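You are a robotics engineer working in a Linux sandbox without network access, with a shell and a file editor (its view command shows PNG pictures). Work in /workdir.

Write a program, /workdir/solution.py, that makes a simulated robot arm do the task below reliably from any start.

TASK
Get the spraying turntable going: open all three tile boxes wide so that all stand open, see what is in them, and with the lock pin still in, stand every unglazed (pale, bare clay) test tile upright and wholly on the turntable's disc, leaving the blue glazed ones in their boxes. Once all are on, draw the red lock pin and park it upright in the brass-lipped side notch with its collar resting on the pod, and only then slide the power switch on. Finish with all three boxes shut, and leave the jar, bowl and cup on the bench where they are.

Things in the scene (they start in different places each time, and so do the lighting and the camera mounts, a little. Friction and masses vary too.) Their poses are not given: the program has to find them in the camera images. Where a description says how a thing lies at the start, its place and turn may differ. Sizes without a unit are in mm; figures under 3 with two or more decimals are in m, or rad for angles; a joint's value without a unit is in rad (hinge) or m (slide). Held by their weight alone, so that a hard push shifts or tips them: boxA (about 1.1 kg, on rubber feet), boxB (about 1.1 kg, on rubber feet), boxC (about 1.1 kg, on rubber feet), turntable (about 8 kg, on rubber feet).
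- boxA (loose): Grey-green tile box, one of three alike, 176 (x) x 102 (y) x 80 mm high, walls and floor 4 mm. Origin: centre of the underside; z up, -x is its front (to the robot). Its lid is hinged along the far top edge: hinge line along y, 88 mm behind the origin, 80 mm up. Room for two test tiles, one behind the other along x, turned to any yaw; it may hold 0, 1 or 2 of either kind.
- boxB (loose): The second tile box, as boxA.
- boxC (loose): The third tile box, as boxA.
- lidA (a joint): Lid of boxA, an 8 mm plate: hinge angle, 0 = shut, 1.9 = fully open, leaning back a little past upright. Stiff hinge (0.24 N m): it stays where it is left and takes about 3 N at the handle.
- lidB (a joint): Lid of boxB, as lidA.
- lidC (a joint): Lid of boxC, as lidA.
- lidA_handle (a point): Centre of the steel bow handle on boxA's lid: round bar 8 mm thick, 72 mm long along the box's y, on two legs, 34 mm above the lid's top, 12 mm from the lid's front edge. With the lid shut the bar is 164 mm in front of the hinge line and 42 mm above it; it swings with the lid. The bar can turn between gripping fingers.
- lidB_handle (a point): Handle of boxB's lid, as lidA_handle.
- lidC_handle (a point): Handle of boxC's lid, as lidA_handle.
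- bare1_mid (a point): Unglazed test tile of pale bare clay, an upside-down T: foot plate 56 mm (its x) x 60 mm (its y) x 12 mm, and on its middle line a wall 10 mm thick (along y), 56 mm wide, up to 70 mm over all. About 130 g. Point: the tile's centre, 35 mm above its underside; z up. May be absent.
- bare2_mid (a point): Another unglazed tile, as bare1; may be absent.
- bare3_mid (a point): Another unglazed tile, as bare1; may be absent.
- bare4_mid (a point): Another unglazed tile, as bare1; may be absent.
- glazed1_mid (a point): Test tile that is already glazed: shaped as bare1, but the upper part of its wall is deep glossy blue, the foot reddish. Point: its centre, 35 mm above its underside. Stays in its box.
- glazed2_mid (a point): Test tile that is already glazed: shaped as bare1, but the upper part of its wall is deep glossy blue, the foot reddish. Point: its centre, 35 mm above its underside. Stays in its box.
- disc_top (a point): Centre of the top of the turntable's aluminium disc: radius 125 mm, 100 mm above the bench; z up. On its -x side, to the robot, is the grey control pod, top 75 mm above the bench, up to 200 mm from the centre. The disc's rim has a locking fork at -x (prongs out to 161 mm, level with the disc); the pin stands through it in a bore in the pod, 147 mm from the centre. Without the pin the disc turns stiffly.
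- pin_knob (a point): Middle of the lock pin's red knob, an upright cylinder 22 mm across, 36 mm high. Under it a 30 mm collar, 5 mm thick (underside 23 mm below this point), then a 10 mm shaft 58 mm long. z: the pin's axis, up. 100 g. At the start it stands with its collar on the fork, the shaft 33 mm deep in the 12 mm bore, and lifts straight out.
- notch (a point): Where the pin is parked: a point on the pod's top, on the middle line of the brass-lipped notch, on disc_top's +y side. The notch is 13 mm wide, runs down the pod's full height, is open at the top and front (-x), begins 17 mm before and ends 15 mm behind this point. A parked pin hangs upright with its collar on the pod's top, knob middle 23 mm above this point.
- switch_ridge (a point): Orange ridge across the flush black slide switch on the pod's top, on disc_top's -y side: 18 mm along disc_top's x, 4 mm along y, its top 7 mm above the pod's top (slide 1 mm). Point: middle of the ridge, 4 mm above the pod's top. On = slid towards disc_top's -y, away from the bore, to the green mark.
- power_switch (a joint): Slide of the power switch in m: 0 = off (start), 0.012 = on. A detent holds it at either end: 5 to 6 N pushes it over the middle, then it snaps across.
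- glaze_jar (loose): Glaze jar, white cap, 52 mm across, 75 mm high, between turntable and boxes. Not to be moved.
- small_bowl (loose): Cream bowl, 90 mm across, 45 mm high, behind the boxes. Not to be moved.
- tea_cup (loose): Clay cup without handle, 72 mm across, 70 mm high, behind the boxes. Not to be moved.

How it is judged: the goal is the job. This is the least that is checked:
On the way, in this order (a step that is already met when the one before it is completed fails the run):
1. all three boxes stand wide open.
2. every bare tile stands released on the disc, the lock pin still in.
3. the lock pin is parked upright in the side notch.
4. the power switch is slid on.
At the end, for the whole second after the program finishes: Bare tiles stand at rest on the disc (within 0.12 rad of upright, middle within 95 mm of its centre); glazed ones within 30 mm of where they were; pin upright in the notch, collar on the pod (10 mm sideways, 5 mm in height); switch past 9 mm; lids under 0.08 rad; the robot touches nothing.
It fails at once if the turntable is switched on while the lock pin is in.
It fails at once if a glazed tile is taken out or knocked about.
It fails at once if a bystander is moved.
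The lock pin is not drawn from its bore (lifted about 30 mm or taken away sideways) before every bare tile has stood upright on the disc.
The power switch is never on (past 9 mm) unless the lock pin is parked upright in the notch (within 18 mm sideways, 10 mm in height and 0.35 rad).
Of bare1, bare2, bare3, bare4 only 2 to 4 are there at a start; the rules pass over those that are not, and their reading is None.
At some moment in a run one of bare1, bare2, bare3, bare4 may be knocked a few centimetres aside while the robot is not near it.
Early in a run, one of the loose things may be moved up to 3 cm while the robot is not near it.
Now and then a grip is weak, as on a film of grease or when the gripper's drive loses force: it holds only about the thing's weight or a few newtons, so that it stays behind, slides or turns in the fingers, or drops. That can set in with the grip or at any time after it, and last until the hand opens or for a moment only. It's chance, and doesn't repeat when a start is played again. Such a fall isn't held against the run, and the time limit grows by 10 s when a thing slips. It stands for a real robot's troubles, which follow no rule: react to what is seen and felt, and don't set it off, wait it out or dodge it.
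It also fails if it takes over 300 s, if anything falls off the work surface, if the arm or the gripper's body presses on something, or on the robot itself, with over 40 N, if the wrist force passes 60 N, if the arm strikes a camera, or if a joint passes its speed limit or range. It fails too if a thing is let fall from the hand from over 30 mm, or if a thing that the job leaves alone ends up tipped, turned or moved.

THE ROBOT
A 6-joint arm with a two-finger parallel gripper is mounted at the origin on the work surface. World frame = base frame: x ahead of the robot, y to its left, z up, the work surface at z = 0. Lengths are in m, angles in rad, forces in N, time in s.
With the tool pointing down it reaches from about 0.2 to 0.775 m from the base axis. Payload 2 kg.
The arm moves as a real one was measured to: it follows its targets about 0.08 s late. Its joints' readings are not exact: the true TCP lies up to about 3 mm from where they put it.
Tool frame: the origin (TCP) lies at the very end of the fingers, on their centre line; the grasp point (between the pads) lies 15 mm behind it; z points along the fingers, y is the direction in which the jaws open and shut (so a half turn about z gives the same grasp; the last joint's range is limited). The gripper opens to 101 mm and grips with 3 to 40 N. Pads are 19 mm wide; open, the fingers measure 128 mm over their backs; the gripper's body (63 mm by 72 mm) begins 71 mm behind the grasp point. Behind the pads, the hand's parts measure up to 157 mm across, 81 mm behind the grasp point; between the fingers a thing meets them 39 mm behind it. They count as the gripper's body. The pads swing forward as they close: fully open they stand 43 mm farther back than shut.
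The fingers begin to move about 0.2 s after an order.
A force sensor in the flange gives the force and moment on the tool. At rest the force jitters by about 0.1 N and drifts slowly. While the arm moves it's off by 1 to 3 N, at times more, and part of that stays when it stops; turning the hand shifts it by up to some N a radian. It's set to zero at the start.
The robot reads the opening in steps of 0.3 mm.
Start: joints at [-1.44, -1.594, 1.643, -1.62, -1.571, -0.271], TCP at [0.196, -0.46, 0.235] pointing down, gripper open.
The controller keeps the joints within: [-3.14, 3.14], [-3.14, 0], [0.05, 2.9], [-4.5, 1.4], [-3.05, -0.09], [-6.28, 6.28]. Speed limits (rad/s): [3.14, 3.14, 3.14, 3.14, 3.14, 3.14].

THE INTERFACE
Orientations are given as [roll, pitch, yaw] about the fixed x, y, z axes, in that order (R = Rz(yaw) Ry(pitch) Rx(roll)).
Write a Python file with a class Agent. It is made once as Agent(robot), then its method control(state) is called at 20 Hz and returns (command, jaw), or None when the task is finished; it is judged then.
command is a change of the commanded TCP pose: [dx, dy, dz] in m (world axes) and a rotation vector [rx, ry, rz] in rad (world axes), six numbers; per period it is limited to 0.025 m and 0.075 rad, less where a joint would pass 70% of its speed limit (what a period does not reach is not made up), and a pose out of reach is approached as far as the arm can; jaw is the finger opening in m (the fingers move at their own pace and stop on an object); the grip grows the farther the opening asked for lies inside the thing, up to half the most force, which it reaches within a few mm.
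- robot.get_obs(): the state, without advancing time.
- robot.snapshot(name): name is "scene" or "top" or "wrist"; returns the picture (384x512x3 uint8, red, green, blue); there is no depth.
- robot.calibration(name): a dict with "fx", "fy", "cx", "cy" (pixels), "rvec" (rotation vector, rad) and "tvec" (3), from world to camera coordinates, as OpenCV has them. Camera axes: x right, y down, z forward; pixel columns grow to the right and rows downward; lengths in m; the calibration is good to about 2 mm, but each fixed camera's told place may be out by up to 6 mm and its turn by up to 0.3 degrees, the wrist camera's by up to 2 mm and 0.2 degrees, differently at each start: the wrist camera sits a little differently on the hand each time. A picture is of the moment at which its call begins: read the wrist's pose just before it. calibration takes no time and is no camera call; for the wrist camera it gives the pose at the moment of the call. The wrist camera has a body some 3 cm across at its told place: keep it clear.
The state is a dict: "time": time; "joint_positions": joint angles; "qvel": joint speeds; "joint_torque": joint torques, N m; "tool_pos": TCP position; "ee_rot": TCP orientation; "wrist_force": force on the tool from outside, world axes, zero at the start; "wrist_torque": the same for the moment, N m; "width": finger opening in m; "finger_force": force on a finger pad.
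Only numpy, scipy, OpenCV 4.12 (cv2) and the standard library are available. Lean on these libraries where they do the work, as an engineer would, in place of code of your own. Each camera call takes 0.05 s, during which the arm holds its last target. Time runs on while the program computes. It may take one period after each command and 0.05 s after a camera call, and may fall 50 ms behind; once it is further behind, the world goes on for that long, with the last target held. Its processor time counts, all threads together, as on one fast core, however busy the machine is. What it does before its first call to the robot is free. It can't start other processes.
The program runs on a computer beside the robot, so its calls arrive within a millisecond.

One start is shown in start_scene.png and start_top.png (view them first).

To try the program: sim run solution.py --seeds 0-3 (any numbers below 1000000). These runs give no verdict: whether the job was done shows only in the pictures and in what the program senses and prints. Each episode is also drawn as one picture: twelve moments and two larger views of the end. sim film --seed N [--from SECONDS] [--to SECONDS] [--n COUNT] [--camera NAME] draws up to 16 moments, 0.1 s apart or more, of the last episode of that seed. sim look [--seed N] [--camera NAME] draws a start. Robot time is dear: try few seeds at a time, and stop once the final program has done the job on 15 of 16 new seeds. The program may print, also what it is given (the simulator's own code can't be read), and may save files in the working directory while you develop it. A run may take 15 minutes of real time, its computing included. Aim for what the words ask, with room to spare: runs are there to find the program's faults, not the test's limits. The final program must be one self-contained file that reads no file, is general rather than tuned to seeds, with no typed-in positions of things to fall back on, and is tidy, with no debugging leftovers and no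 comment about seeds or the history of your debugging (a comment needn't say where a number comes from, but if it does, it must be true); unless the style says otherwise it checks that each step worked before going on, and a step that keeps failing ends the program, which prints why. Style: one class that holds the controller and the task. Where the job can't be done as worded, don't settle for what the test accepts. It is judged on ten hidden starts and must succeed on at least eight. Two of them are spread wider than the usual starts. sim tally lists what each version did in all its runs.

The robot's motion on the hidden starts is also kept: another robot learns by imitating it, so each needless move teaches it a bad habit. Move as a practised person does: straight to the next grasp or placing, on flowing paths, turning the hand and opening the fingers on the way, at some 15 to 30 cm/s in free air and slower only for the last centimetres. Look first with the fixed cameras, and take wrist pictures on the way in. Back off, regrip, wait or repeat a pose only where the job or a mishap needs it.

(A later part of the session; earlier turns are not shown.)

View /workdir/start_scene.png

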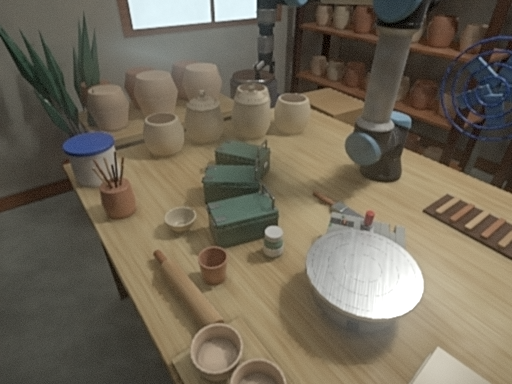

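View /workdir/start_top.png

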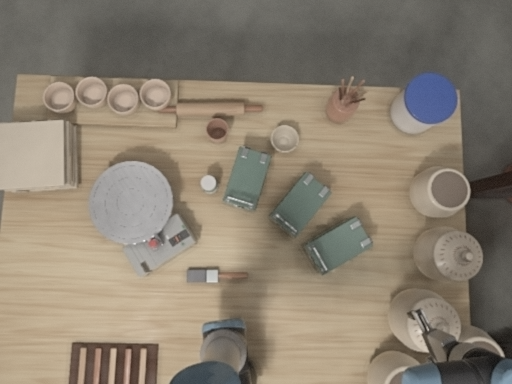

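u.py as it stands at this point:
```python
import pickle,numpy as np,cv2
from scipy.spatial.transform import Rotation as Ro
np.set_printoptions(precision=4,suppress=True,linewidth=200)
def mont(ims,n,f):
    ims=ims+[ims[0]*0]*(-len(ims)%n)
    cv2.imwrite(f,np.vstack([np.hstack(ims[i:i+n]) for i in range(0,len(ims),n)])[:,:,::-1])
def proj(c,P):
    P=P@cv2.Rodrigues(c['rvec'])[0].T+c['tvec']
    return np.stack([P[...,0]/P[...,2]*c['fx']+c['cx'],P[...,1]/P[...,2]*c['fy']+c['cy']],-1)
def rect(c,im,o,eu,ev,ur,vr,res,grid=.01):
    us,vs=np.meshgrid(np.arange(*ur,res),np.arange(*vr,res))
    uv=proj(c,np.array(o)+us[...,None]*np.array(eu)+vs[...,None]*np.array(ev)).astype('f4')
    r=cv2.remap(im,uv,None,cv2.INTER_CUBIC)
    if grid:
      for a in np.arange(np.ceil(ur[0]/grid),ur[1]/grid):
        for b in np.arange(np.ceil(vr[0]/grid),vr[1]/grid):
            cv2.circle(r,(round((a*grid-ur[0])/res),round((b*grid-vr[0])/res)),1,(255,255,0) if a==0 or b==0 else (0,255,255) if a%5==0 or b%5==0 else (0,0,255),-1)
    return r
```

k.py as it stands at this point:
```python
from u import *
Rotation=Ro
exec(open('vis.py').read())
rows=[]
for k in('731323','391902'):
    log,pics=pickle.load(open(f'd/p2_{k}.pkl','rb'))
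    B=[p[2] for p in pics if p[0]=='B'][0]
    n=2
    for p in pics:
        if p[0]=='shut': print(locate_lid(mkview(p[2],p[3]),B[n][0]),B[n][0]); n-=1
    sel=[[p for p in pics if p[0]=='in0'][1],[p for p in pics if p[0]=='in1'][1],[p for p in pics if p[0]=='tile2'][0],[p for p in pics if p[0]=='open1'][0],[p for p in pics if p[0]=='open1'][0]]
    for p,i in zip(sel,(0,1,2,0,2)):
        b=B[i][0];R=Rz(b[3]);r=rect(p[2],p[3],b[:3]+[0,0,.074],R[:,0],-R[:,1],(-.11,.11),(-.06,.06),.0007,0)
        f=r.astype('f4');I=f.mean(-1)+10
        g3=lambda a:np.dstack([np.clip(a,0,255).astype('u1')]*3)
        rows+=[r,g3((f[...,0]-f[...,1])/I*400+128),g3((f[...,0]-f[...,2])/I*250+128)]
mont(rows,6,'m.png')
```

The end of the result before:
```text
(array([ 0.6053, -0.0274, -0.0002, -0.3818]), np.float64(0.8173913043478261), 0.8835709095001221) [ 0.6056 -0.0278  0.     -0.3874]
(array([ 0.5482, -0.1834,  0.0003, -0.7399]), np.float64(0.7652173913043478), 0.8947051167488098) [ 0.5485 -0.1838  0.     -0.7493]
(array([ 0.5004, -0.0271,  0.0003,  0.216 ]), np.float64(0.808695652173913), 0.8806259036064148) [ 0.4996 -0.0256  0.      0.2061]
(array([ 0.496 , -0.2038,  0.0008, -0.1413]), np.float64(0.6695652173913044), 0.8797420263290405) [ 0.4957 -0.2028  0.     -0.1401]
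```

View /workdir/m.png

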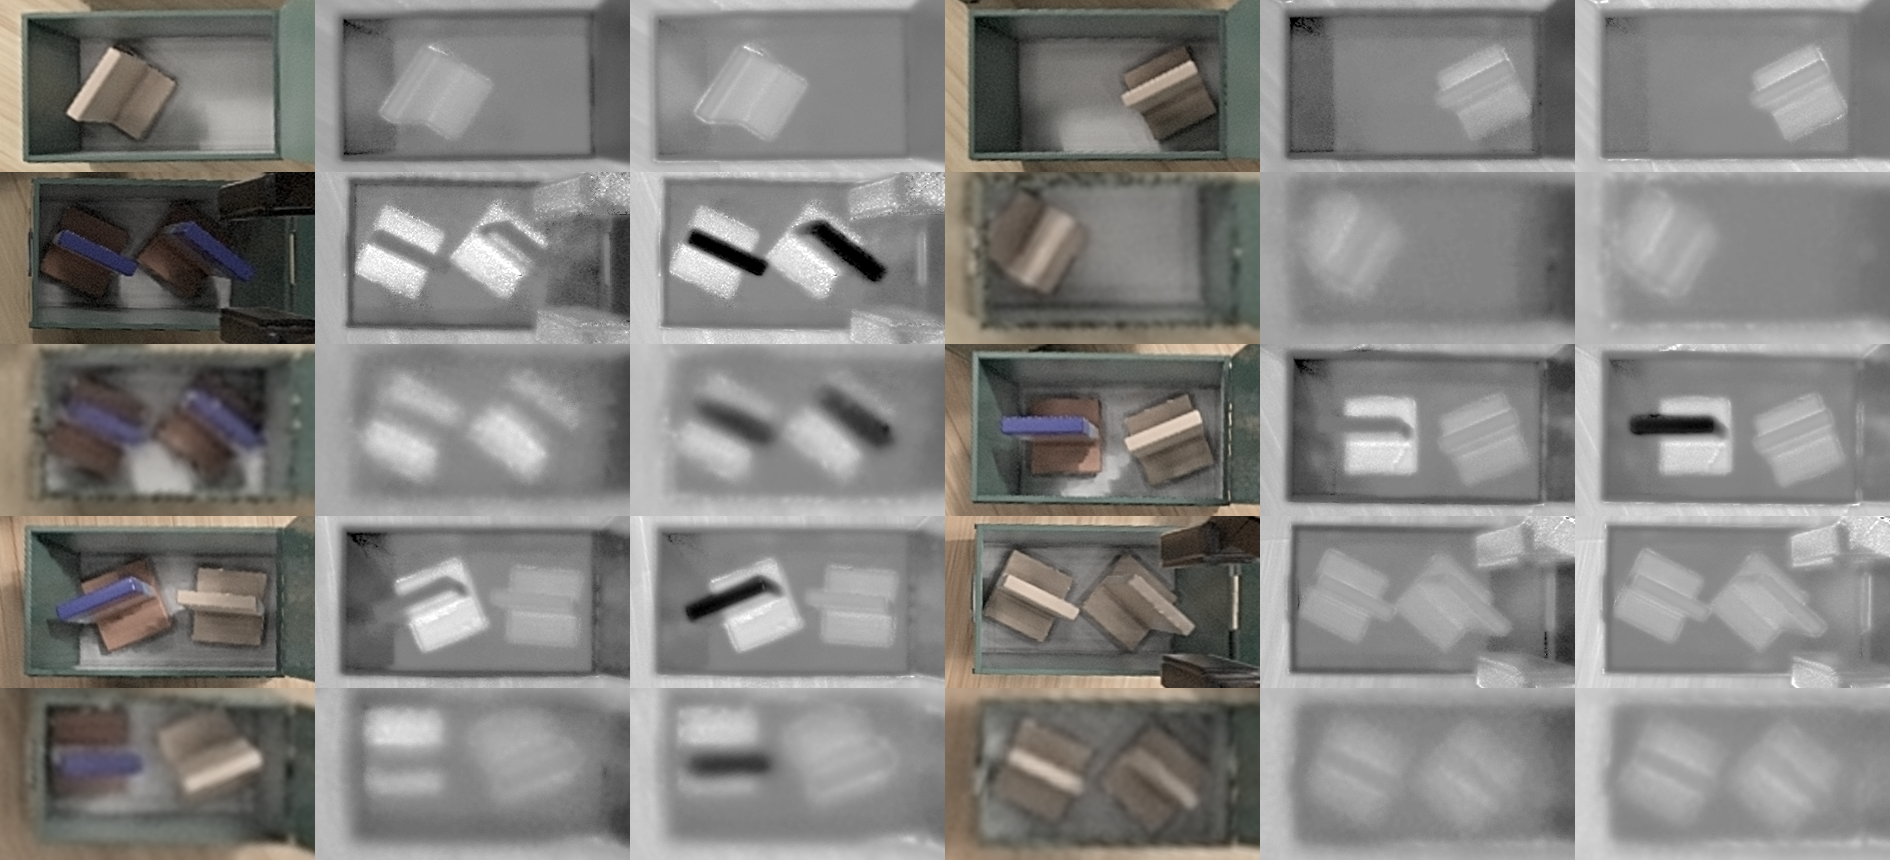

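```bash
cd /workdir; mkdir -p src; cat > src/a_head.py <<'E'
"""Load the spraying turntable with the bare test tiles, unlock it and switch it on.

Conventions
  hand pose  [x, y, z, yaw, tilt about the tool's x, tilt about the tool's y]; with no tilt
             the fingers point down and the wrist camera is on the side that yaw points to.
  frame      [x, y, z, yaw] of a box (centre of its underside) or of the turntable (on the
             bench under the disc's centre).
The task is a generator that control() advances once per period, while the hand follows a
queue of planned poses, so that looking and thinking overlap with moving.
"""
from collections import deque
from itertools import product
from types import SimpleNamespace

import cv2
import numpy as np
from scipy.optimize import least_squares
from scipy.spatial.transform import Rotation

PERIOD = 0.05
TRIES = 4
UP = np.array([0.0, 0.0, 1.0])

# Motion. METRIC turns a change of hand pose into a path length.
METRIC = np.array([1, 1, 1, 0.15, 0.15, 0.15])
FAST, BRISK, SLOW, CREEP = 0.28, 0.18, 0.08, 0.02
TURN_RATE, ELBOW_RATE, ACCEL = 1.35, 1.5, 0.8
MAX_REACH = 0.80                       # shoulder to first wrist joint

# Boxes and lids.
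BOX_HALF = np.array([0.088, 0.051])
BOX_TOP, BOX_FLOOR = 0.080, 0.004
BAR = np.array([-0.164, 0.0, 0.042])   # handle bar from the hinge line, lid shut
BAR_DEPTH, BAR_GRIP = 0.012, 0.0064    # bar behind the fingertips; opening for a light grip
LID_OPEN = 1.86

# Tiles: foot and wall as (centre, half sizes) from the middle of the underside.
TILE = np.array([[[0, 0, 0.006], [0.028, 0.030, 0.006]],
                 [[0, 0, 0.035], [0.028, 0.005, 0.035]]])
TILE_TOP, TILE_HOLD, TILE_JAW = 0.070, 0.044, 0.026
TILE_PITCH = 0.074

# Turntable. The pod's width, switch plate and notch are measured from wrist pictures.
DISC_RADIUS, DISC_TOP, POD_TOP = 0.125, 0.100, 0.075
POD_X, POD_Y = (-0.200, -0.1015), (-0.0953, 0.098)
PLATE_X, PLATE_Y = (-0.179, -0.1535), (-0.094, -0.0313)
NOTCH_X, NOTCH_Y = -0.183, 0.0673
BORE_X = -0.147
PIN_TOP, PIN_HOLD, PIN_SHAFT = 0.041, 0.013, 0.058   # from the underside of the collar


class Agent:
    def __init__(self, robot):
        self.robot = robot
        self.state = robot.get_obs()
        self.cmd = np.r_[self.state["tool_pos"], self.state["ee_rot"][2], 0.0, 0.0]
        self.velocity = np.zeros(6)
        self.queue = deque()
        self.jaw = self.state["width"]
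        self.forces = deque(maxlen=8)
        self.camera_shift = np.zeros(3)     # wrist camera's mounting error, tool frame
        self.top_shift = np.zeros(3)        # top camera's error on the bench
        self.boxes, self.table = [], None
        self.placed = []
        self.steps = self.task()

    def control(self, state):
        self.state = state
        self.forces.append(np.array(state["wrist_force"]))
        try:
            next(self.steps)
        except StopIteration:
            return None
        except RuntimeError as problem:
            print(f"Giving up at {state['time']:.1f} s: {problem}")
            return None
        goal = self.queue.popleft() if self.queue else self.cmd
        turn = Rotation.from_matrix(self.axes(goal) @ self.axes(self.cmd).T).as_rotvec()
        command = np.r_[goal[:3] - self.cmd[:3], turn]
        self.velocity, self.cmd = (goal - self.cmd) / PERIOD, goal
        return command, self.jaw

E
cat > src/d_geom.py <<'E'
    # ------------------------------------------------------------------ geometry

    @staticmethod
    def yawed(angle):
        c, s = np.cos(angle), np.sin(angle)
        return np.array([[c, -s, 0], [s, c, 0], [0, 0, 1]])

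    @staticmethod
    def nearest(angle, reference, period=2 * np.pi):
        """The angle, changed by whole periods to lie closest to the reference."""
        return reference + (angle - reference + period / 2) % period - period / 2

    @staticmethod
    def axes(pose):
        """Tool axes (as columns) of a hand pose or of an array of them."""
        pose = np.asarray(pose)
        c, s = np.cos(pose[..., 3]), np.sin(pose[..., 3])
        o = np.zeros_like(c)
        down = np.stack([c, s, o, s, -c, o, o, o, o - 1], -1).reshape(*c.shape, 3, 3)
        return down @ Rotation.from_rotvec(np.stack([pose[..., 4], pose[..., 5], o], -1)).as_matrix()

    @staticmethod
    def raised(pose, height):
        return pose + np.r_[0, 0, height, 0, 0, 0]

    def backed(self, pose, distance):
        """The pose drawn back along the fingers."""
        return pose - np.r_[distance * self.axes(pose)[:, 2], 0, 0, 0]

    def to_world(self, frame, points):
        return np.asarray(points) @ self.yawed(frame[3]).T + frame[:3]

    def to_local(self, frame, points):
        return (np.asarray(points) - frame[:3]) @ self.yawed(frame[3])

    def lid_axes(self, frame, angle):
        """Axes of a lid at a hinge angle, and the middle of its hinge line."""
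        c, s = np.cos(angle), np.sin(angle)
        return (self.yawed(frame[3]) @ np.array([[c, 0, s], [0, 1, 0], [-s, 0, c]]),
                self.to_world(frame, [BOX_HALF[0], 0, BOX_TOP]))

    def reach(self, poses):
        """Distance from the shoulder to the first wrist joint (UR5e link lengths)."""
        fingers = self.axes(poses)[..., 2]
        wrist = poses[..., :3] - 0.3334 * fingers
        radius = np.maximum(np.hypot(wrist[..., 0], wrist[..., 1]), 0.134)
        base = np.arctan2(wrist[..., 1], wrist[..., 0]) - np.arcsin(0.134 / radius)
        side = np.stack([-np.sin(base), np.cos(base), 0 * base], -1)
        link = np.cross(fingers, side)
        link /= np.linalg.norm(link, axis=-1, keepdims=True)
        return np.linalg.norm(wrist - 0.1 * link - 0.134 * side - 0.163 * UP, axis=-1)

E
cat > src/f_vision.py <<'E'
    # ------------------------------------------------------------------ pictures

    def look(self, camera):
        """A picture with its corrected calibration and shadow-proof colour channels."""
        calibration = self.robot.calibration(camera)
        state = self.robot.get_obs()
        return self.develop(camera, calibration, state, self.robot.snapshot(camera))

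    def develop(self, camera, calibration, state, picture):
        r, g, b = cv2.split(picture.astype(np.float32))
        light = (r + g + b) / 3 + 10
        view = SimpleNamespace(
            rot=cv2.Rodrigues(np.asarray(calibration["rvec"], float))[0],
            focal=np.array([calibration["fx"], calibration["fy"]]),
            centre=np.array([calibration["cx"], calibration["cy"]]),
            hand=Rotation.from_euler("xyz", state["ee_rot"]).as_matrix(), tcp=state["tool_pos"],
            image=cv2.merge([(g - r) / light, 0.25 * np.log(light), (b - g) / light,
                             np.ones_like(light)]))
        view.eye = -view.rot.T @ calibration["tvec"]
        if camera == "top":
            view.eye -= self.top_shift
        elif camera == "wrist":
            view.eye -= view.hand @ self.camera_shift
            view.image[..., SEEN] = self.hand_mask(view, state["width"])
        return view

    def hand_mask(self, view, width):
        """1 where the wrist camera sees past the hand, else 0."""
        mask = np.ones(view.image.shape[:2], np.uint8)
        gap = width / 2 - 0.001
        parts = [product((-0.032, 0.032), (-0.037, 0.037), (-0.086, -0.135))]
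        for s in (-1, 1):
            parts.append(product((-0.011, 0.011), (s * gap, s * (gap + 0.015)), (0, -0.04)))
            parts.append((x, s * y, z) for x in (-0.012, 0.017) for y, z in
                         ((gap, -0.035), (gap + 0.03, -0.04), (0.035, -0.1), (0, -0.1)))
        for part in parts:
            outline = self.project(view, np.array(list(part)) @ view.hand.T + view.tcp)
            cv2.fillConvexPoly(mask, cv2.convexHull(outline.astype(np.int32)), 0)
        return mask

    @staticmethod
    def project(view, points):
        p = (points - view.eye) @ view.rot.T
        return p[..., :2] / p[..., 2:] * view.focal + view.centre

    def sample(self, view, points):
        """All channels at a 2-D array of world points; zero outside the picture."""
        return cv2.remap(view.image, self.project(view, points).astype(np.float32), None,
                         cv2.INTER_LINEAR)

    @staticmethod
    def grid(half, step):
        """Coordinates of a centred grid, x along the columns and y along the rows."""
        nx, ny = np.round(np.asarray(half) / step).astype(int)
        return np.meshgrid(np.arange(-nx, nx + 1) * step, np.arange(-ny, ny + 1) * step)

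    def flatten(self, view, frame, half, step):
        """The picture as if seen straight down on the level plane through the frame."""
        x, y = self.grid(half, step)
        return self.sample(view, self.to_world(frame, np.stack([x, y, 0 * x], -1)))

    def match(self, view, template, step, frame, span, turns=(0.0,), limits=(-1, 1)):
        """Best frame, within span of the given one, for a flat template of greenness."""
        span = np.round(np.broadcast_to(span, 2) / step) * step
        half = (np.array(template.shape[::-1]) - 1) / 2 * step + span
        best = frame, -1.0
        for turn in turns:
            turned = frame + [0, 0, 0, turn]
            flat = np.clip(self.flatten(view, turned, half, step)[..., GREEN], *limits)
            scores = cv2.matchTemplate(flat, template.astype(np.float32), cv2.TM_CCOEFF_NORMED)
            _, score, _, at = cv2.minMaxLoc(scores)
            if score > best[1]:
                best = np.r_[self.to_world(turned, [*(np.array(at) * step - span), 0]), turned[3]], score
        return best

    @staticmethod
    def outline(lines, step=0.003):
        """Points, tangents, normals and channels along lines (start, end, normal, channel).

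        The channel's value falls across the line in the direction of the normal.
        """
        rows = []
        for start, end, normal, channel in lines:
            span = np.subtract(end, start)
            length = np.linalg.norm(span)
            points = np.linspace(start, end, max(2, int(length / step)))
            rows.append(np.c_[points, np.tile([*span / length, *normal, channel], (len(points), 1))])
        rows = np.vstack(rows)
        return rows[:, :3], rows[:, 3:6], rows[:, 6:9], rows[:, 9].astype(int)

    def fit(self, view, outline, frame, sigma, spans=(0.005, 0.003)):
        """Fit an outline's frame to the picture's edges; also the share of points that agree."""
        points, tangents, normals, channels = outline
        guess, sigma, rows = np.array(frame), np.array(sigma), np.arange(len(points))
        for span in spans:
            turn = self.yawed(frame[3]).T
            world, offsets = self.to_world(frame, points), np.linspace(-span, span, 25)
            values = self.sample(view, world[:, None] + offsets[:, None] * (normals @ turn)[:, None])
            profile = cv2.GaussianBlur(values[rows, :, channels], (5, 1), 1.2)
            fall = (profile[:, :-2] - profile[:, 2:]) * 0.006 / span
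            peak = np.clip(fall.argmax(1), 1, fall.shape[1] - 2)
            a, b, c = (fall[rows, peak + k] for k in (-1, 0, 1))
            shift = np.clip(0.5 * (a - c) / np.minimum(a - 2 * b + c, -1e-9), -1, 1)
            edge = world + (offsets[peak + 1] + shift * span / 12)[:, None] * (normals @ turn)
            pixels = self.project(view, edge)
            along = self.project(view, edge + 0.001 * tangents @ turn) - pixels
            across = along[:, ::-1] * [1, -1] / np.linalg.norm(along, axis=1)[:, None]
            visible = values[..., SEEN].min(1) > 0.5
            usable = visible & (b > 0.008)

            def residuals(f):
                error = ((self.project(view, self.to_world(f, points)) - pixels) * across).sum(1)
                return np.r_[error * usable, (f - guess) / sigma]

            result = least_squares(residuals, frame, loss="cauchy", f_scale=0.6, x_scale=sigma,
                                   max_nfev=12)
            frame = result.x
        agree = usable & (np.abs(result.fun[:len(points)]) < 1.2)
        return frame, agree.sum() / max(visible.sum(), len(points) / 2)

    @staticmethod
    def edge_maps(image, blur):
        """Strength (0 to 1) of edges across each of 8 directions."""
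        channels = np.ascontiguousarray(image[..., :SEEN]) * np.float32([1, 2.5, 0.5])
        channels = cv2.GaussianBlur(channels, (0, 0), 0.8)
        gx, gy = (cv2.Sobel(channels, cv2.CV_32F, *d, scale=1 / 8) for d in ((1, 0), (0, 1)))
        total = np.ones((1, 3), np.float32)
        xx, xy, yy = (cv2.GaussianBlur(cv2.transform(p, total), (0, 0), blur)
                      for p in (gx * gx, gx * gy, gy * gy))
        seen = cv2.erode(image[..., SEEN], np.ones((5, 5))) > 0.9
        weight = seen / (xx + yy + np.float32(0.03 ** 2))
        even, odd = (xx - yy) * weight, 2 * xy * weight
        angles = np.arange(8, dtype=np.float32) * np.float32(np.pi / 4)
        return np.stack([np.maximum(np.cos(a) * even + np.sin(a) * odd, 0) for a in angles])

    @staticmethod
    def direction_bin(along):
        """Index into edge_maps for edges running along the given 2-D directions."""
        return np.round(np.arctan2(along[..., 0], -along[..., 1]) * 8 / np.pi).astype(int) % 8

    # ------------------------------------------------------------------ finding things

    def calibrate_wrist(self, view):
        """Correct the wrist camera's place from where it sees the fully open fingers."""
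        lines = []
        for s in (-1, 1):
            lines += [((0.0104, s * 0.0628, 0.0488), (0.0104, s * 0.0628, 0.0688), (0, -s, 0), LIGHT),
                      ((0.0104, s * 0.0545, 0.0453), (0.0104, s * 0.0615, 0.0453), (0, 0, 1), LIGHT),
                      ((-0.0086, s * 0.0505, 0.0478), (-0.0086, s * 0.0505, 0.0618), (0, s, 0), LIGHT),
                      ((0.0069, s * 0.0505, 0.0453), (-0.0061, s * 0.0505, 0.0453), (0, s, 0), LIGHT)]
        view.image[..., SEEN] = 1
        told = np.r_[view.tcp, np.arctan2(view.hand[1, 0], view.hand[0, 0])]
        seen, agreement = self.fit(view, self.outline(lines, 0.001), told,
                                   (0.002, 0.002, 0.002, 0.003), (0.004, 0.002, 0.0015))
        if agreement > 0.4:
            self.camera_shift = view.hand.T @ (seen[:3] - told[:3])

    def match_lid(self, view, frame, span, turns):
        """Coarse frame of a shut box, from its green lid with the two hinge plates."""
        x, y = self.grid((0.1, 0.062), 0.002)
        template = 1.0 * ((abs(x) < 0.089) & (abs(y) < 0.051))
        template[(abs(x - 0.074) < 0.015) & (abs(abs(y) - 0.03) < 0.009)] = 0.35
        found, score = self.match(view, template, 0.002, np.r_[frame[:2], 0.088, frame[3]], span, turns)
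        return found * [1, 1, 0, 1], score

    def find_boxes(self, view):
        """Frames of the three shut boxes in the top picture, from right to left."""
        origin, half, step = np.array([0.45, 0, 0.088, 0]), np.array([0.36, 0.72]), 0.004
        flat = self.flatten(view, origin, half, step)
        green = (flat[..., GREEN] > np.median(flat[..., GREEN]) + 0.16) & (flat[..., BLUE] < 0.1)
        green = cv2.morphologyEx(green.astype(np.uint8), cv2.MORPH_CLOSE, np.ones((2, 2)))
        cores = (cv2.distanceTransform(green, cv2.DIST_L2, 5) * step > 0.028).astype(np.uint8)
        found = []
        for contour in cv2.findContours(cores, cv2.RETR_EXTERNAL, cv2.CHAIN_APPROX_NONE)[0]:
            centre, size, angle = cv2.minAreaRect(contour)
            if min(size) * step > 0.02:
                xy = origin[:2] + np.array(centre) * step - half
                yaw = self.nearest(np.radians(angle + 90 * (size[0] < size[1])),
                                   np.arctan2(xy[1], xy[0]), np.pi)
                found.append(self.match_lid(view, np.r_[xy, 0, yaw], 0.024, np.linspace(-0.2, 0.2, 9)))
        found = sorted((f for f in found if f[1] > 0.6), key=lambda f: -f[1])[:3]
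        return sorted((f[0] for f in found), key=lambda f: np.arctan2(f[1], f[0]))

    def find_shut_box(self, view, frame):
        """Exact frame of a shut box in a wrist picture, or None."""
        frame, score = self.match_lid(view, frame, 0.048, np.linspace(-0.24, 0.24, 9))
        far = -np.sign(self.to_local(frame, view.eye)[1])
        z = 0.088
        lines = [((-0.088, -0.045, z), (-0.088, 0.045, z), (-1, 0, 0), GREEN),
                 ((0.088, -0.014, z), (0.088, 0.014, z), (1, 0, 0), GREEN),
                 ((-0.06, far * 0.051, z), (0.08, far * 0.051, z), (0, far, 0), GREEN)]
        for y in (-0.03, 0.03):
            lines += [((0.064, y + s * 0.009, z + 0.001), (0.084, y + s * 0.009, z + 0.001),
                       (0, -s, 0), GREEN) for s in (-1, 1)]
            lines += [((0.058, y - 0.006, z + 0.001), (0.058, y + 0.006, z + 0.001), (1, 0, 0), GREEN)]
        frame, agreement = self.fit(view, self.outline(lines), frame, (0.01, 0.01, 0.002, 0.1))
        return frame if score > 0.65 and agreement > 0.5 else None

    def track_box(self, view, box):
        """Follow a box that has been moved, by the green of its open rim."""
        lines = [((-0.088, -0.046, BOX_TOP), (-0.088, 0.046, BOX_TOP), (-1, 0, 0), GREEN)]
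        lines += [((-0.082, s * 0.051, BOX_TOP), (0.07, s * 0.051, BOX_TOP), (0, s, 0), GREEN)
                  for s in (-1, 1)]
        rim = self.outline(lines, 0.005)
        x, y = (g.ravel() for g in self.grid((0.042, 0.042), 0.002))
        shifts = np.c_[x, y, 0 * x]
        best = -np.inf, box.frame
        for turn in np.linspace(-0.15, 0.15, 7):
            frame = box.frame + [0, 0, 0, turn]
            flat = self.flatten(view, frame + [0, 0, BOX_TOP, 0], (0.136, 0.1), 0.002)
            green = np.where(flat[..., SEEN] > 0.9, flat[..., GREEN], np.nan)
            inside, outside = (np.round((rim[0] + d * rim[2] + [0.136, 0.1, 0]) / 0.002).astype(int)
                               for d in (-0.002, 0.004))
            steps = np.round(shifts / 0.002).astype(int) @ [1, flat.shape[1], 0]
            contrast = [green.take(steps[:, None] + p @ [1, flat.shape[1], 0]) for p in (inside, outside)]
            scores = np.nan_to_num(contrast[0] - contrast[1]).mean(1)
            if scores.max() > best[0]:
                best = scores.max(), np.r_[self.to_world(frame, shifts[scores.argmax()]), frame[3]]
        frame, agreement = self.fit(view, rim, best[1], (0.01, 0.01, 0.0002, 0.1))
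        return frame, agreement, best[0]

    def find_lid_angle(self, view, frame):
        """Hinge angle at which the lid's and handle's edges fit the wrist picture best."""
        lines = [((-0.176, -0.048, z), (-0.176, 0.048, z), UP, 0) for z in (0, 0.008)]
        lines += [((-0.176, y, z), (-0.08, y, z), UP, 0) for y in (-0.051, 0.051) for z in (0, 0.008)]
        points, tangents = self.outline(lines, 0.008)[:2]
        bar = BAR + np.linspace(-0.032, 0.032, 16)[:, None] * [0, 1, 0]
        maps = self.edge_maps(view.image, 0.8)
        angles, scores = np.arange(-0.02, 1.96, 0.01), []
        for angle in angles:
            axes, hinge = self.lid_axes(frame, angle)
            middle = bar @ axes.T + hinge
            side = np.cross(axes[:, 1], view.eye - middle[8])
            side *= 0.004 / np.linalg.norm(side)
            world = np.vstack([points @ axes.T + hinge, middle + side, middle - side])
            ahead = world + 0.001 * np.vstack([tangents @ axes.T, np.tile(axes[:, 1], (32, 1))])
            pixels = self.project(view, world)
            u, v = np.clip(np.round(pixels), 0, np.array(maps.shape[:0:-1]) - 1).astype(int).T
            scores.append(maps[self.direction_bin(self.project(view, ahead) - pixels), v, u].mean())
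        return angles[np.argmax(scores)], max(scores)

    def find_disc(self, view, near=None):
        """Centre of the disc in the top picture (grey on wood), or None."""
        radius = np.hypot(*self.grid((0.148, 0.148), 0.004))
        origin, span = (np.array([0.4, 0, 0, 0]), (0.36, 0.64)) if near is None else (near, 0.06)
        wood = np.median(view.image[96:288, 64:448, GREEN])
        frame, score = self.match(view, radius < DISC_RADIUS, 0.004, np.r_[origin[:2], DISC_TOP, 0],
                                  span, limits=(wood, wood + 0.08))
        rim = [(np.cos(a), np.sin(a), 0) for a in np.linspace(0, 2 * np.pi, 49)]
        lines = [(DISC_RADIUS * np.array(a), DISC_RADIUS * np.array(b), a, GREEN)
                 for a, b in zip(rim, rim[1:])]
        frame, agreement = self.fit(view, self.outline(lines, 1), frame, (0.02, 0.02, 1e-4, 1e-3),
                                    (0.012, 0.008))
        return (frame[:2] if score > 0.4 and agreement > 0.3 else None), score, agreement

    def find_turntable(self, view, near=None):
        """Turntable frame from the disc and the red knob beside it in the top picture, or None."""
        centre = self.find_disc(view, near)[0]
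        if centre is None:
            return None
        yaws = np.arctan2(centre[1], centre[0]) + np.arange(-1.5, 1.5, 0.01)
        ring = np.stack([centre[0] + BORE_X * np.cos(yaws), centre[1] + BORE_X * np.sin(yaws),
                         0 * yaws + DISC_TOP + 0.035], -1)
        red = cv2.blur(-self.sample(view, ring[None])[..., GREEN], (11, 1))[0]
        return np.r_[centre, 0, yaws[red.argmax()]] if red.max() > 0.3 else None

    def find_pod(self, view, frame):
        """Exact turntable frame from the control pod in a wrist picture, or None."""
        middle = np.array([np.mean(POD_X), np.mean(POD_Y), POD_TOP])
        x, y = self.grid((0.06, 0.11), 0.002)
        template = 1.0 * ((abs(x) < np.ptp(POD_X) / 2) & (abs(y) < np.ptp(POD_Y) / 2))
        template[np.hypot(x + middle[0], y + middle[1]) < DISC_RADIUS] = 1
        wood = np.percentile(view.image[:200, :, GREEN], 30)
        found, score = self.match(view, template, 0.002, np.r_[self.to_world(frame, middle), frame[3]],
                                  0.04, np.linspace(-0.16, 0.16, 9), (wood, wood + 0.1))
        z = POD_TOP
        lines = [((POD_X[0], -0.09, z), (POD_X[0], 0.055, z), (-1, 0, 0), GREEN),
                 ((-0.196, POD_Y[0], z), (-0.106, POD_Y[0], z), (0, -1, 0), GREEN),
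                 ((-0.196, POD_Y[1], z), (-0.106, POD_Y[1], z), (0, 1, 0), GREEN),
                 ((PLATE_X[0], -0.09, z), (PLATE_X[0], -0.035, z), (1, 0, 0), LIGHT),
                 ((PLATE_X[1], -0.09, z), (PLATE_X[1], -0.035, z), (-1, 0, 0), LIGHT),
                 ((-0.177, PLATE_Y[1], z), (-0.156, PLATE_Y[1], z), (0, -1, 0), LIGHT)]
        lines = [(np.subtract(a, middle), np.subtract(b, middle), n, c) for a, b, n, c in lines]
        found, agreement = self.fit(view, self.outline(lines), found, (0.01, 0.01, 0.003, 0.1))
        frame = np.r_[self.to_world(found, -middle), found[3]]
        return (frame if score > 0.5 and agreement > 0.5 else None), score, agreement

    def find_notch(self, view):
        """The notch's point, centred between its brass lips, or None."""
        lines = [((-0.014, s * 0.0095, 0), (0.013, s * 0.0095, 0), (0, -s, 0), GREEN) for s in (-1, 1)]
        guess = np.r_[self.to_world(self.table, [NOTCH_X, NOTCH_Y, POD_TOP]), self.table[3]]
        found, agreement = self.fit(view, self.outline(lines, 0.0015), guess, (0.003, 0.003, 1e-4, 1e-3))
        return found[:3] if agreement > 0.5 else None

    def find_ridge(self, view):
        """Middle of the top of the switch's orange ridge, or None."""
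        x, y = self.grid((0.012, 0.006), 0.0005)
        plate = self.to_world(self.table, [np.mean(PLATE_X), np.mean(PLATE_Y), POD_TOP + 0.0065])
        found, score = self.match(view, (abs(x) > 0.009) | (abs(y) > 0.0022), 0.0005,
                                  np.r_[plate, self.table[3]], (0.004, 0.022))
        return (found[:3] if score > 0.6 else None), score

    def find_knob(self, view, collar, span=0.012):
        """Place of the collar of an upright pin near the given one, or None."""
        x, y = self.grid((0.016, 0.016), 0.001)
        lean = (view.eye - collar)[:2] / (view.eye[2] - collar[2] - 0.005) * 0.036
        knob = np.any([np.hypot(x - t * lean[0], y - t * lean[1]) < 0.011
                       for t in np.linspace(0, 1, 5)], 0)
        found, score = self.match(view, ~knob, 0.001, np.r_[collar + PIN_TOP * UP, 0], span,
                                  limits=(-0.6, -0.2))
        return (found[:3] - PIN_TOP * UP if score > 0.65 else None), score

    @staticmethod
    def hits_tile(origins, directions):
        """Which rays, in a tile's own frame, pass through it."""
        inverse = 1 / np.where(np.abs(directions) < 1e-9, 1e-9, directions)
        hit = False
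        for centre, half in TILE:
            a, b = ((centre + s * (half - 0.0003) - origins) * inverse for s in (-1, 1))
            hit = hit | (np.maximum(np.minimum(a, b).max(-1), 0) < np.maximum(a, b).min(-1))
        return hit

    def tile_outline(self):
        """Points and tangents along the edges of a tile."""
        corners = [(-0.03, 0), (0.03, 0), (0.03, 0.012), (0.005, 0.012), (0.005, TILE_TOP),
                   (-0.005, TILE_TOP), (-0.005, 0.012), (-0.03, 0.012)]
        lines = [((-0.023, *c), (0.023, *c), UP, 0) for c in corners + corners[4:6]]
        for a, b in zip(np.array(corners), np.roll(corners, -1, 0)):
            lines += [((x, *(0.8 * a + 0.2 * b)), (x, *(0.2 * a + 0.8 * b)), UP, 0) for x in (-0.028, 0.028)]
        return self.outline(lines, 0.011)[:2]

    def score_tiles(self, view, chart, posture, place, yaws, half, step):
        """Fit (yaw, y, x) of a tile on a grid round a place: edges plus colour contrast."""
        points, tangents = self.tile_edges
        tilt, lift = POSTURES[posture]
        eye = self.to_local(chart.frame, view.eye)
        xs, ys = self.grid(half, step)
        height, width = chart.colour.shape
        scores = []
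        for yaw in yaws:
            axes, origin = self.yawed(yaw) @ tilt, place + self.yawed(yaw) @ lift
            rays = (eye - origin) @ axes - points
            shown = ~self.hits_tile(points, rays)
            rays, edge, along = rays[shown], points[shown], tangents[shown]
            side = np.cross(along, rays)
            side *= 0.0035 / np.linalg.norm(side, axis=1)[:, None]
            beside, rays = np.vstack([edge + side, edge - side]), np.vstack([rays, rays])
            inside = self.hits_tile(beside - rays, rays)
            world = np.vstack([edge, edge + 0.001 * along, beside]) @ axes.T + origin
            scale = eye[2] / (eye[2] - world[:, 2])
            flat = eye[:2] + (world[:, :2] - eye[:2]) * scale[:, None]
            n = len(edge)
            u, v = (np.clip((flat[:, k, None] + scale[:, None] * g) / chart.step + size / 2, 0, size - 1)
                    .astype(np.int32) for k, g, size in ((0, xs[0], width), (1, ys[:, 0], height)))
            v *= width
            v[:n] += (self.direction_bin(flat[n:2 * n] - flat[:n]) * height * width)[:, None].astype(np.int32)
            weights = np.where(inside, 1 / inside.sum(), -0.6 / (~inside).sum()).astype(np.float32)
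            scores.append(chart.edges.take(v[:n, :, None] + u[:n, None]).mean(0) + 0.6 * np.tensordot(
                weights, chart.colour.take(v[2 * n:, :, None] + u[2 * n:, None]), 1))
        return np.array(scores)

    def chart(self, view, frame, half, opening=None):
        """Maps of edges and of tile colour on a level plane, optionally only within an opening."""
        step = max(0.001, 0.7 * np.linalg.norm(view.eye - frame[:3]) / view.focal[0])
        flat = self.flatten(view, frame, half, step)
        if opening is not None:
            x, y = self.grid(half, step)
            flat[..., SEEN] *= (abs(x) < opening[0]) & (abs(y) < opening[1])
        colour = np.clip(np.maximum(-flat[..., GREEN] / 0.11, flat[..., BLUE] / 0.2), 0, 1)
        colour = np.where(flat[..., SEEN] > 0.9, colour, np.float32(0.3))
        return SimpleNamespace(frame=frame, step=step, colour=colour, edges=self.edge_maps(flat, 1.2))

    def search_tiles(self, view, chart, floor, centres, half, count, posture="upright"):
        """The best-fitting tiles on a floor, round the centres of a chart; best first."""
        yaws = np.arange(0, np.pi if posture == "upright" else 2 * np.pi, np.pi / 18)
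        xs, ys = self.grid(half, 0.003)
        peaks = []
        for centre in centres:
            place = np.r_[centre, floor - chart.frame[2]]
            scores = self.score_tiles(view, chart, posture, place, yaws, half, 0.003)
            best = scores.max(0)
            for _ in range(min(count, 2)):
                at = np.unravel_index(best.argmax(), best.shape)
                peaks.append((best[at], place + [xs[at], ys[at], 0], yaws[scores[:, at[0], at[1]].argmax()]))
                best[np.hypot(xs - xs[at], ys - ys[at]) < 0.05] = -1
            yield
        tiles = []
        xs, ys = self.grid((0.004, 0.004), 0.001)
        for _, place, yaw in sorted(peaks, key=lambda p: -p[0]):
            centre = self.to_world(chart.frame, place)
            if len(tiles) < count and all(np.linalg.norm(centre - t.frame[:3]) > 0.05 for t in tiles):
                fine = yaw + np.linspace(-0.15, 0.15, 7)
                scores = self.score_tiles(view, chart, posture, place, fine, (0.004, 0.004), 0.001)
                k, *at = np.unravel_index(scores.argmax(), scores.shape)
                centre = self.to_world(chart.frame, place + [xs[tuple(at)], ys[tuple(at)], 0])
                tiles.append(SimpleNamespace(frame=np.r_[centre, chart.frame[3] + fine[k]],
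                                             score=scores.max(), posture=posture))
        return sorted(tiles, key=lambda t: -t.score)

    def tiles_in_box(self, view, box):
        """The tiles standing in an open box, each marked as bare or not."""
        chart = self.chart(view, box.frame + [0, 0, BOX_TOP, 0], BOX_HALF + 0.005, BOX_HALF - 0.004)
        tiles = yield from self.search_tiles(view, chart, box.frame[2] + BOX_FLOOR,
                                             ((-0.03, 0), (0.03, 0)), (0.03, 0.021), 2)
        for tile in tiles:
            top = self.to_world(tile.frame, np.linspace((-0.022, 0, TILE_TOP), (0.022, 0, TILE_TOP), 9))
            tile.blue = np.median(self.sample(view, top[None])[..., BLUE])
            tile.bare = tile.blue < 0.05
        return tiles

E
python3 - <<'E'
p='/workdir/src/a_head.py';s=open(p).read()
s=s.replace('''TILE_PITCH = 0.074
''','''TILE_PITCH = 0.074
# Ways a tile can rest: its axes, and its origin from the point of the floor under its middle.
LEAN = np.pi / 2 + np.arctan2(0.025, 0.070)
POSTURES = {
    "upright": (np.eye(3), np.zeros(3)),
    "on end": (Rotation.from_euler("y", np.pi / 2).as_matrix(), np.array([-0.03, 0, 0.028])),
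}
''').replace('''

class Agent''','''
# Channels of a developed picture.
GREEN, LIGHT, BLUE, SEEN = range(4)


class Agent''').replace("        self.steps =","        self.tile_edges = self.tile_outline()\n        self.steps =")
open(p,'w').write(s)
E
cat >> u.py <<'E'
import glob,time,types
def agent():
    src=''.join(open(f).read() for f in sorted(glob.glob('src/*.py')))
    ns={};exec(compile(src,'sol','exec'),ns);A=ns['Agent'];a=A.__new__(A)
    a.camera_shift=np.zeros(3);a.top_shift=np.zeros(3);a.tile_edges=a.tile_outline();a.ns=ns;return a
def run(g):
    try:
        while 1: next(g)
    except StopIteration as e: return e.value
def dev(a,p): return a.develop(p[1],p[2],p[4],p[3])
def drawtile(a,v,im,t,s=1,col=(255,255,0)):
    tilt,lift=a.ns['POSTURES'][t.posture]
    P=a.to_world(t.frame,a.tile_edges[0]@tilt.T+lift)
    for uv in a.project(v,P): cv2.circle(im,tuple(np.round((uv+.5)*s-.5).astype(int)),1,col,-1)
E
cat > k.py <<'E'
from u import *
cv2.setNumThreads(1)
a=agent();N=types.SimpleNamespace
for s in range(12):
    o=pickle.load(open(f'd/st/s{s}.pkl','rb'));st=o['st'];a.camera_shift=np.zeros(3);t=time.time()
    a.calibrate_wrist(a.develop('wrist',o['wrist'][0],st,o['wrist'][1]));t1=time.time()
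    v=a.develop('top',o['top'][0],st,o['top'][1]);B=a.find_boxes(v);t2=time.time();T=a.find_turntable(v);t3=time.time()
    print(s,a.camera_shift*1000,len(B),np.array(B)[:,[0,1,3]].ravel().round(2),T,a.find_disc(v)[1:],np.diff([t,t1,t2,t3]))
log,pics=pickle.load(open('d/p1_731323.pkl','rb'));a.camera_shift=np.zeros(3)
a.calibrate_wrist(dev(a,pics[1]));T=a.find_turntable(dev(a,pics[0]))
for p in pics:
    if p[0][:3]=='pin':
        v=dev(a,p);r=a.find_pod(v,T);a.table=r[0];print(p[0],r)
        if r[0] is not None:
            k=a.find_knob(v,a.to_world(a.table,[-.147,0,.1]));n=a.find_notch(v);g=a.find_ridge(v)
            print('   ',*[None if x is None else a.to_local(a.table,x)*1000 for x in(k[0],n,g[0])],k[1],g[1])
ims=[]
for k in('731323','391902'):
    log,pics=pickle.load(open(f'd/p2_{k}.pkl','rb'));a.camera_shift=np.zeros(3);a.calibrate_wrist(dev(a,pics[1]))
    B=[p[2] for p in pics if p[0]=='B'][0];nc=2;ns=2
    for p in pics:
        if p[0][:2] in('in','ti','cl','sw','sh','bo'):
            i=nc if p[0]=='close' else ns if p[0]=='shut' else 0 if p[0]=='swing' else int(p[0][-1]); nc-=p[0]=='close'; ns-=p[0]=='shut'
            v=dev(a,p);box=N(frame=B[i][0]);t=time.time();la=np.array(a.find_lid_angle(v,box.frame));t1=time.time()
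            if p[0][:2] in('sw','sh','bo'): f=a.find_shut_box(v,box.frame);print(p[0],la,None if f is None else (f-box.frame)*1000);continue
            r=a.track_box(v,N(frame=box.frame+[.02,-.02,0,.07]));t2=time.time()
            T=run(a.tiles_in_box(v,box));t3=time.time()
            print(p[0],la,((r[0]-box.frame)*1000).round(1),np.round(r[1:],2),np.diff([t,t1,t2,t3]).round(3),*[np.r_[a.to_local(box.frame,t.frame[:3])[:2]*1000,(t.frame[3]-box.frame[3]),t.score,t.blue].round(2) for t in T])
E
python3 k.py
```

```text
0 [-0.689   1.4253 -1.0986] 3 [ 0.49 -0.38 -0.84  0.48 -0.2  -0.43  0.62 -0.08 -0.11] [0.5057 0.3713 0.     0.7034] (0.8068503141403198, np.float64(0.5520833333333334)) [0.0176 0.0423 0.019 ]
1 [-0.3125 -0.4048 -0.6868] 3 [ 0.5  -0.37 -0.67  0.56 -0.22 -0.34  0.59 -0.03  0.09] [0.5066 0.3488 0.     0.5129] (0.8260770440101624, np.float64(0.4791666666666667)) [0.0101 0.0404 0.0136]
2 [-1.0895  1.2078 -0.1215] 3 [ 0.42 -0.29 -1.05  0.55 -0.18 -0.74  0.61 -0.03 -0.38] [0.5616 0.2645 0.     0.5801] (0.821131706237793, np.float64(0.7916666666666666)) [0.0087 0.0373 0.0155]
3 [ 0.5934  0.9074 -1.2352] 3 [ 0.58 -0.23 -0.27  0.56 -0.07  0.    0.51  0.09  0.42] [0.5378 0.3732 0.     0.7167] (0.7804812788963318, np.float64(0.7604166666666666)) [0.0129 0.0376 0.0154]
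4 [0.5479 0.9174 1.0208] 3 [ 0.52 -0.32 -0.51  0.55 -0.18 -0.2   0.56  0.01  0.12] None (0.7731844782829285, np.float64(0.13541666666666666)) [0.0108 0.0396 0.0138]
5 [1.4663 1.3395 0.6888] 3 [ 0.38 -0.39 -1.11  0.49 -0.3  -0.79  0.61 -0.15 -0.4 ] [0.5012 0.3875 0.     0.6882] (0.7771437168121338, np.float64(0.7916666666666666)) [0.0114 0.0389 0.0136]
6 [ 0.5218  1.4227 -1.8695] 3 [ 0.56 -0.27 -0.17  0.57 -0.09  0.08  0.49  0.06  0.42] [0.5195 0.3945 0.     0.6395] (0.7636101245880127, np.float64(0.5625)) [0.0114 0.0427 0.0154]
7 [ 0.337   0.3693 -0.8684] 3 [ 0.49 -0.35 -0.49  0.5  -0.2  -0.15  0.5  -0.02  0.2 ] [0.57   0.2768 0.     0.5121] (0.8132255673408508, np.float64(0.78125)) [0.0138 0.0398 0.0142]
8 [-0.0753  0.1819 -0.8428] 3 [ 0.48 -0.32 -0.84  0.58 -0.2  -0.54  0.61 -0.04 -0.24] [0.4947 0.3384 0.     0.5099] (0.8224074244499207, np.float64(0.7916666666666666)) [0.0094 0.0392 0.014 ]
9 [ 0.4856  1.6577 -0.6618] 3 [ 0.41 -0.3  -0.84  0.53 -0.16 -0.4   0.58 -0.   -0.07] None (0.7547725439071655, np.float64(0.17708333333333334)) [0.0104 0.0383 0.0133]
10 [ 0.0753 -0.5155  0.2908] 3 [ 0.39 -0.33 -1.05  0.5  -0.24 -0.64  0.6  -0.09 -0.41] [0.5679 0.2683 0.     0.7114] (0.8023903369903564, np.float64(0.3854166666666667)) [0.013  0.0377 0.0125]
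11 [-1.3506  1.5027  0.0821] 3 [ 0.54 -0.24 -0.59  0.59 -0.1  -0.24  0.58  0.08  0.08] [0.5017 0.4029 0.     0.6966] (0.7935393452644348, np.float64(0.4583333333333333)) [0.0101 0.0387 0.0123]
pinA (array([ 0.5561,  0.2627, -0.0024,  0.5813]), 0.7735207676887512, np.float64(0.9666666666666667))
    [-145.066     1.1224  100.    ] [-182.9547   66.7186   74.9989] None 0.7697946429252625 0.5553832054138184
pinB (array([ 0.5564,  0.263 , -0.0009,  0.581 ]), 0.7460929751396179, np.float64(0.9066666666666666))
    [-145.0664    1.123   100.    ] [-182.9103   67.272    75.0014] None 0.7886720895767212 0.559464693069458
pinC (array([ 0.5561,  0.2624, -0.0018,  0.5795]), 0.7073398232460022, np.float64(0.9481481481481482))
    [-144.2313    0.5783  100.    ] [-183.0187   68.1807   75.0024] None 0.795286238193512 0.5300090312957764
pinD (array([ 0.5562,  0.2625, -0.0005,  0.5786]), 0.685910701751709, np.float64(0.9099099099099099))
    [-144.2318    0.5807  100.    ] [-182.928    68.4258   75.0003] None 0.828031599521637 0.5812413096427917
box0 [0.     0.5983] [ 0.3137 -0.0631 -3.3745 -1.7414]
swing [0.04   0.3528] [-2.0867 -1.6582  1.0132 40.807 ]
swing [-0.02    0.4034] None
swing [-0.02    0.4419] None
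swing [-0.02   0.468] None
in0 [-0.02    0.5126] [-0.9 -2.4  0.   8.1] [0.55 0.15] [0.028 0.017 0.022] [-44.     1.     1.     1.    -0.08] [48.   22.    0.    0.18 -0.02]
in0 [1.86   0.5633] [-1.8 -0.4  0.  11.8] [0.65 0.16] [0.026 0.018 0.02 ] [-43.    -0.     1.     1.04  -0.08] [45.   12.    0.    0.12 -0.02]
box1 [0.01   0.5538] [ 0.4526 -0.0437 -1.6832 -3.3182]
in1 [-0.02    0.5521] [ 0.5 -2.4  0.  -2.4] [0.47 0.17] [0.029 0.02  0.022] [41.    2.    0.5   0.86 -0.08] [-51.    14.     1.57   0.25  -0.06]
in1 [-0.02    0.6315] [-1.1 -0.5  0.1 -2.3] [0.63 0.19] [0.028 0.017 0.022] [41.    1.    0.5   0.99 -0.09] [-49.   -16.     1.57   0.29  -0.02]
box2 [0.08   0.5422] [ 0.4346  0.4212 -2.3863 -6.2149]
tile2 [-0.02    0.4997] [ -0.    1.    0.1 -13.7] [0.77 0.17] [0.03  0.018 0.02 ] [-42.     2.     2.67   1.01   0.54] [42.    4.    2.49  0.98  0.53]
tile2 [-0.02    0.4429] [ -0.1   1.1   1.9 -16. ] [0.91 0.15] [0.025 0.019 0.021] [-42.     2.     2.72   1.04   0.53] [35.    3.    2.89  0.65  0.44]
tile1 [-0.02    0.5131] [-0.1  0.9  6.1  1.5] [0.97 0.16] [0.028 0.019 0.02 ] [42.    1.    0.47  1.01 -0.09] [-45.    14.     1.57   0.16  -0.02]
tile1 [-0.02    0.4613] [-0.1  0.8  3.6  3. ] [0.98 0.15] [0.025 0.018 0.024] [42.    0.    0.35  0.66 -0.09] [-42.    11.     2.04   0.11  -0.03]
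tile0 [0.01   0.4811] [-0.5  0.6  3.4 11.4] [0.92 0.14] [0.026 0.019 0.02 ] [-44.     1.     0.97   1.    -0.09] [ 54.   -18.     1.52   0.23  -0.06]
tile0 [-0.02    0.4668] [-0.5  0.4  1.6  8.2] [1.   0.14] [0.024 0.021 0.019] [-44.     1.     0.97   0.98  -0.09] [ 47.   -25.     1.57   0.14  -0.06]
close [-0.02    0.5903] [  2.6  -2.4   0.  -25. ] [0.71 0.18] [0.026 0.017 0.02 ] [-44.     2.     2.69   1.13   0.46] [43.    3.    2.44  0.86  0.37]
shut [0.01   0.5645] [ 0.6764 -1.0021 -0.5253  3.9915]
close [-0.02    0.5597] [ 1.  -3.6  0.  -4.2] [0.56 0.17] [0.027 0.017 0.021] [42.    1.    0.42  0.76 -0.08] [-45.    -7.     1.57   0.21  -0.07]
shut [0.03   0.6032] [-0.0297 -1.1539  0.0793  6.4043]
box0 [0.01   0.6033] [-0.0756 -0.1223  0.0218  2.666 ]
swing [0.02   0.3197] None
swing [-0.02    0.4633] None
swing [-0.02    0.5929] None
swing [-0.02   0.517] None
in0 [1.86   0.5311] [-0.5 -0.1  0.  -5.4] [0.63 0.19] [0.026 0.019 0.022] [-43.     4.     0.     1.12   0.42] [42.    1.    0.4   0.92 -0.08]
in0 [1.87   0.7347] [ -0.7   0.2   0.  -11.2] [0.73 0.21] [0.026 0.017 0.021] [-42.     4.     0.05   1.09   0.43] [43.   -0.    0.35  1.   -0.08]
box1 [-0.02    0.6176] [ 0.0759  0.2051 -1.2861  2.7284]
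in1 [-0.02    0.5306] [-0.8 -0.5  0.  -1.6] [0.86 0.19] [0.027 0.018 0.021] [-44.     3.     0.4    1.01   0.44] [40.    2.    3.02  0.77 -0.08]
in1 [1.87   0.7213] [-0.5 -0.2  0.1 -6.9] [0.92 0.2 ] [0.025 0.018 0.021] [-41.     3.     0.35   1.     0.43] [41.    2.    3.07  0.93 -0.08]
box2 [-0.02    0.5978] [-0.0949  0.1857 -0.9435 -1.3628]
tile2 [-0.02    0.4806] [ -1.3   0.7  -0.  -10.4] [0.91 0.17] [0.026 0.02  0.022] [-42.     3.     2.72   0.98  -0.08] [42.   -2.    2.39  0.91 -0.08]
tile2 [-0.02    0.4198] [ -0.8   0.9  -1.3 -11.4] [0.93 0.16] [0.027 0.02  0.021] [-42.     3.     2.72   1.    -0.08] [38.   -1.    2.39  0.55 -0.08]
tile1 [-0.02    0.4792] [-1.9  1.1  2.8 -1.5] [0.94 0.17] [0.027 0.022 0.022] [-42.     4.     0.4    1.09   0.47] [41.    2.    3.07  1.03 -0.08]
tile1 [-0.02    0.4216] [-1.   0.9  1.3 -6.5] [0.91 0.17] [0.029 0.021 0.022] [-43.     3.     0.4    1.09   0.47] [40.    2.   -0.1   0.8  -0.08]
tile0 [-0.02   0.499] [-0.6  1.3  0.  -9.3] [0.75 0.17] [0.028 0.024 0.022] [-42.     4.     0.     1.1    0.48] [43.   -0.    0.35  0.99 -0.08]
tile0 [-0.01    0.4493] [  0.1   1.1   0.  -17.7] [0.73 0.17] [0.028 0.021 0.021] [-42.     4.     0.     1.1    0.48] [42.   -1.    0.3   0.64 -0.08]
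close [-0.02    0.6398] [-1.4 -1.5 -0.  -0.2] [0.85 0.2 ] [0.025 0.018 0.022] [-42.     2.     2.72   1.01  -0.08] [40.   -3.    2.39  0.62 -0.09]
shut [0.01   0.6227] [ 1.1482 -0.815  -0.9103  7.6266]
close [1.86   0.5433] [-0.7 -0.4  0.   5.5] [0.88 0.18] [0.028 0.018 0.022] [-43.     4.     0.4    0.97   0.42] [30.    3.    3.07  0.72 -0.08]
shut [0.     0.5902] [ 0.4757 -0.7668  0.0678 11.4364]
```

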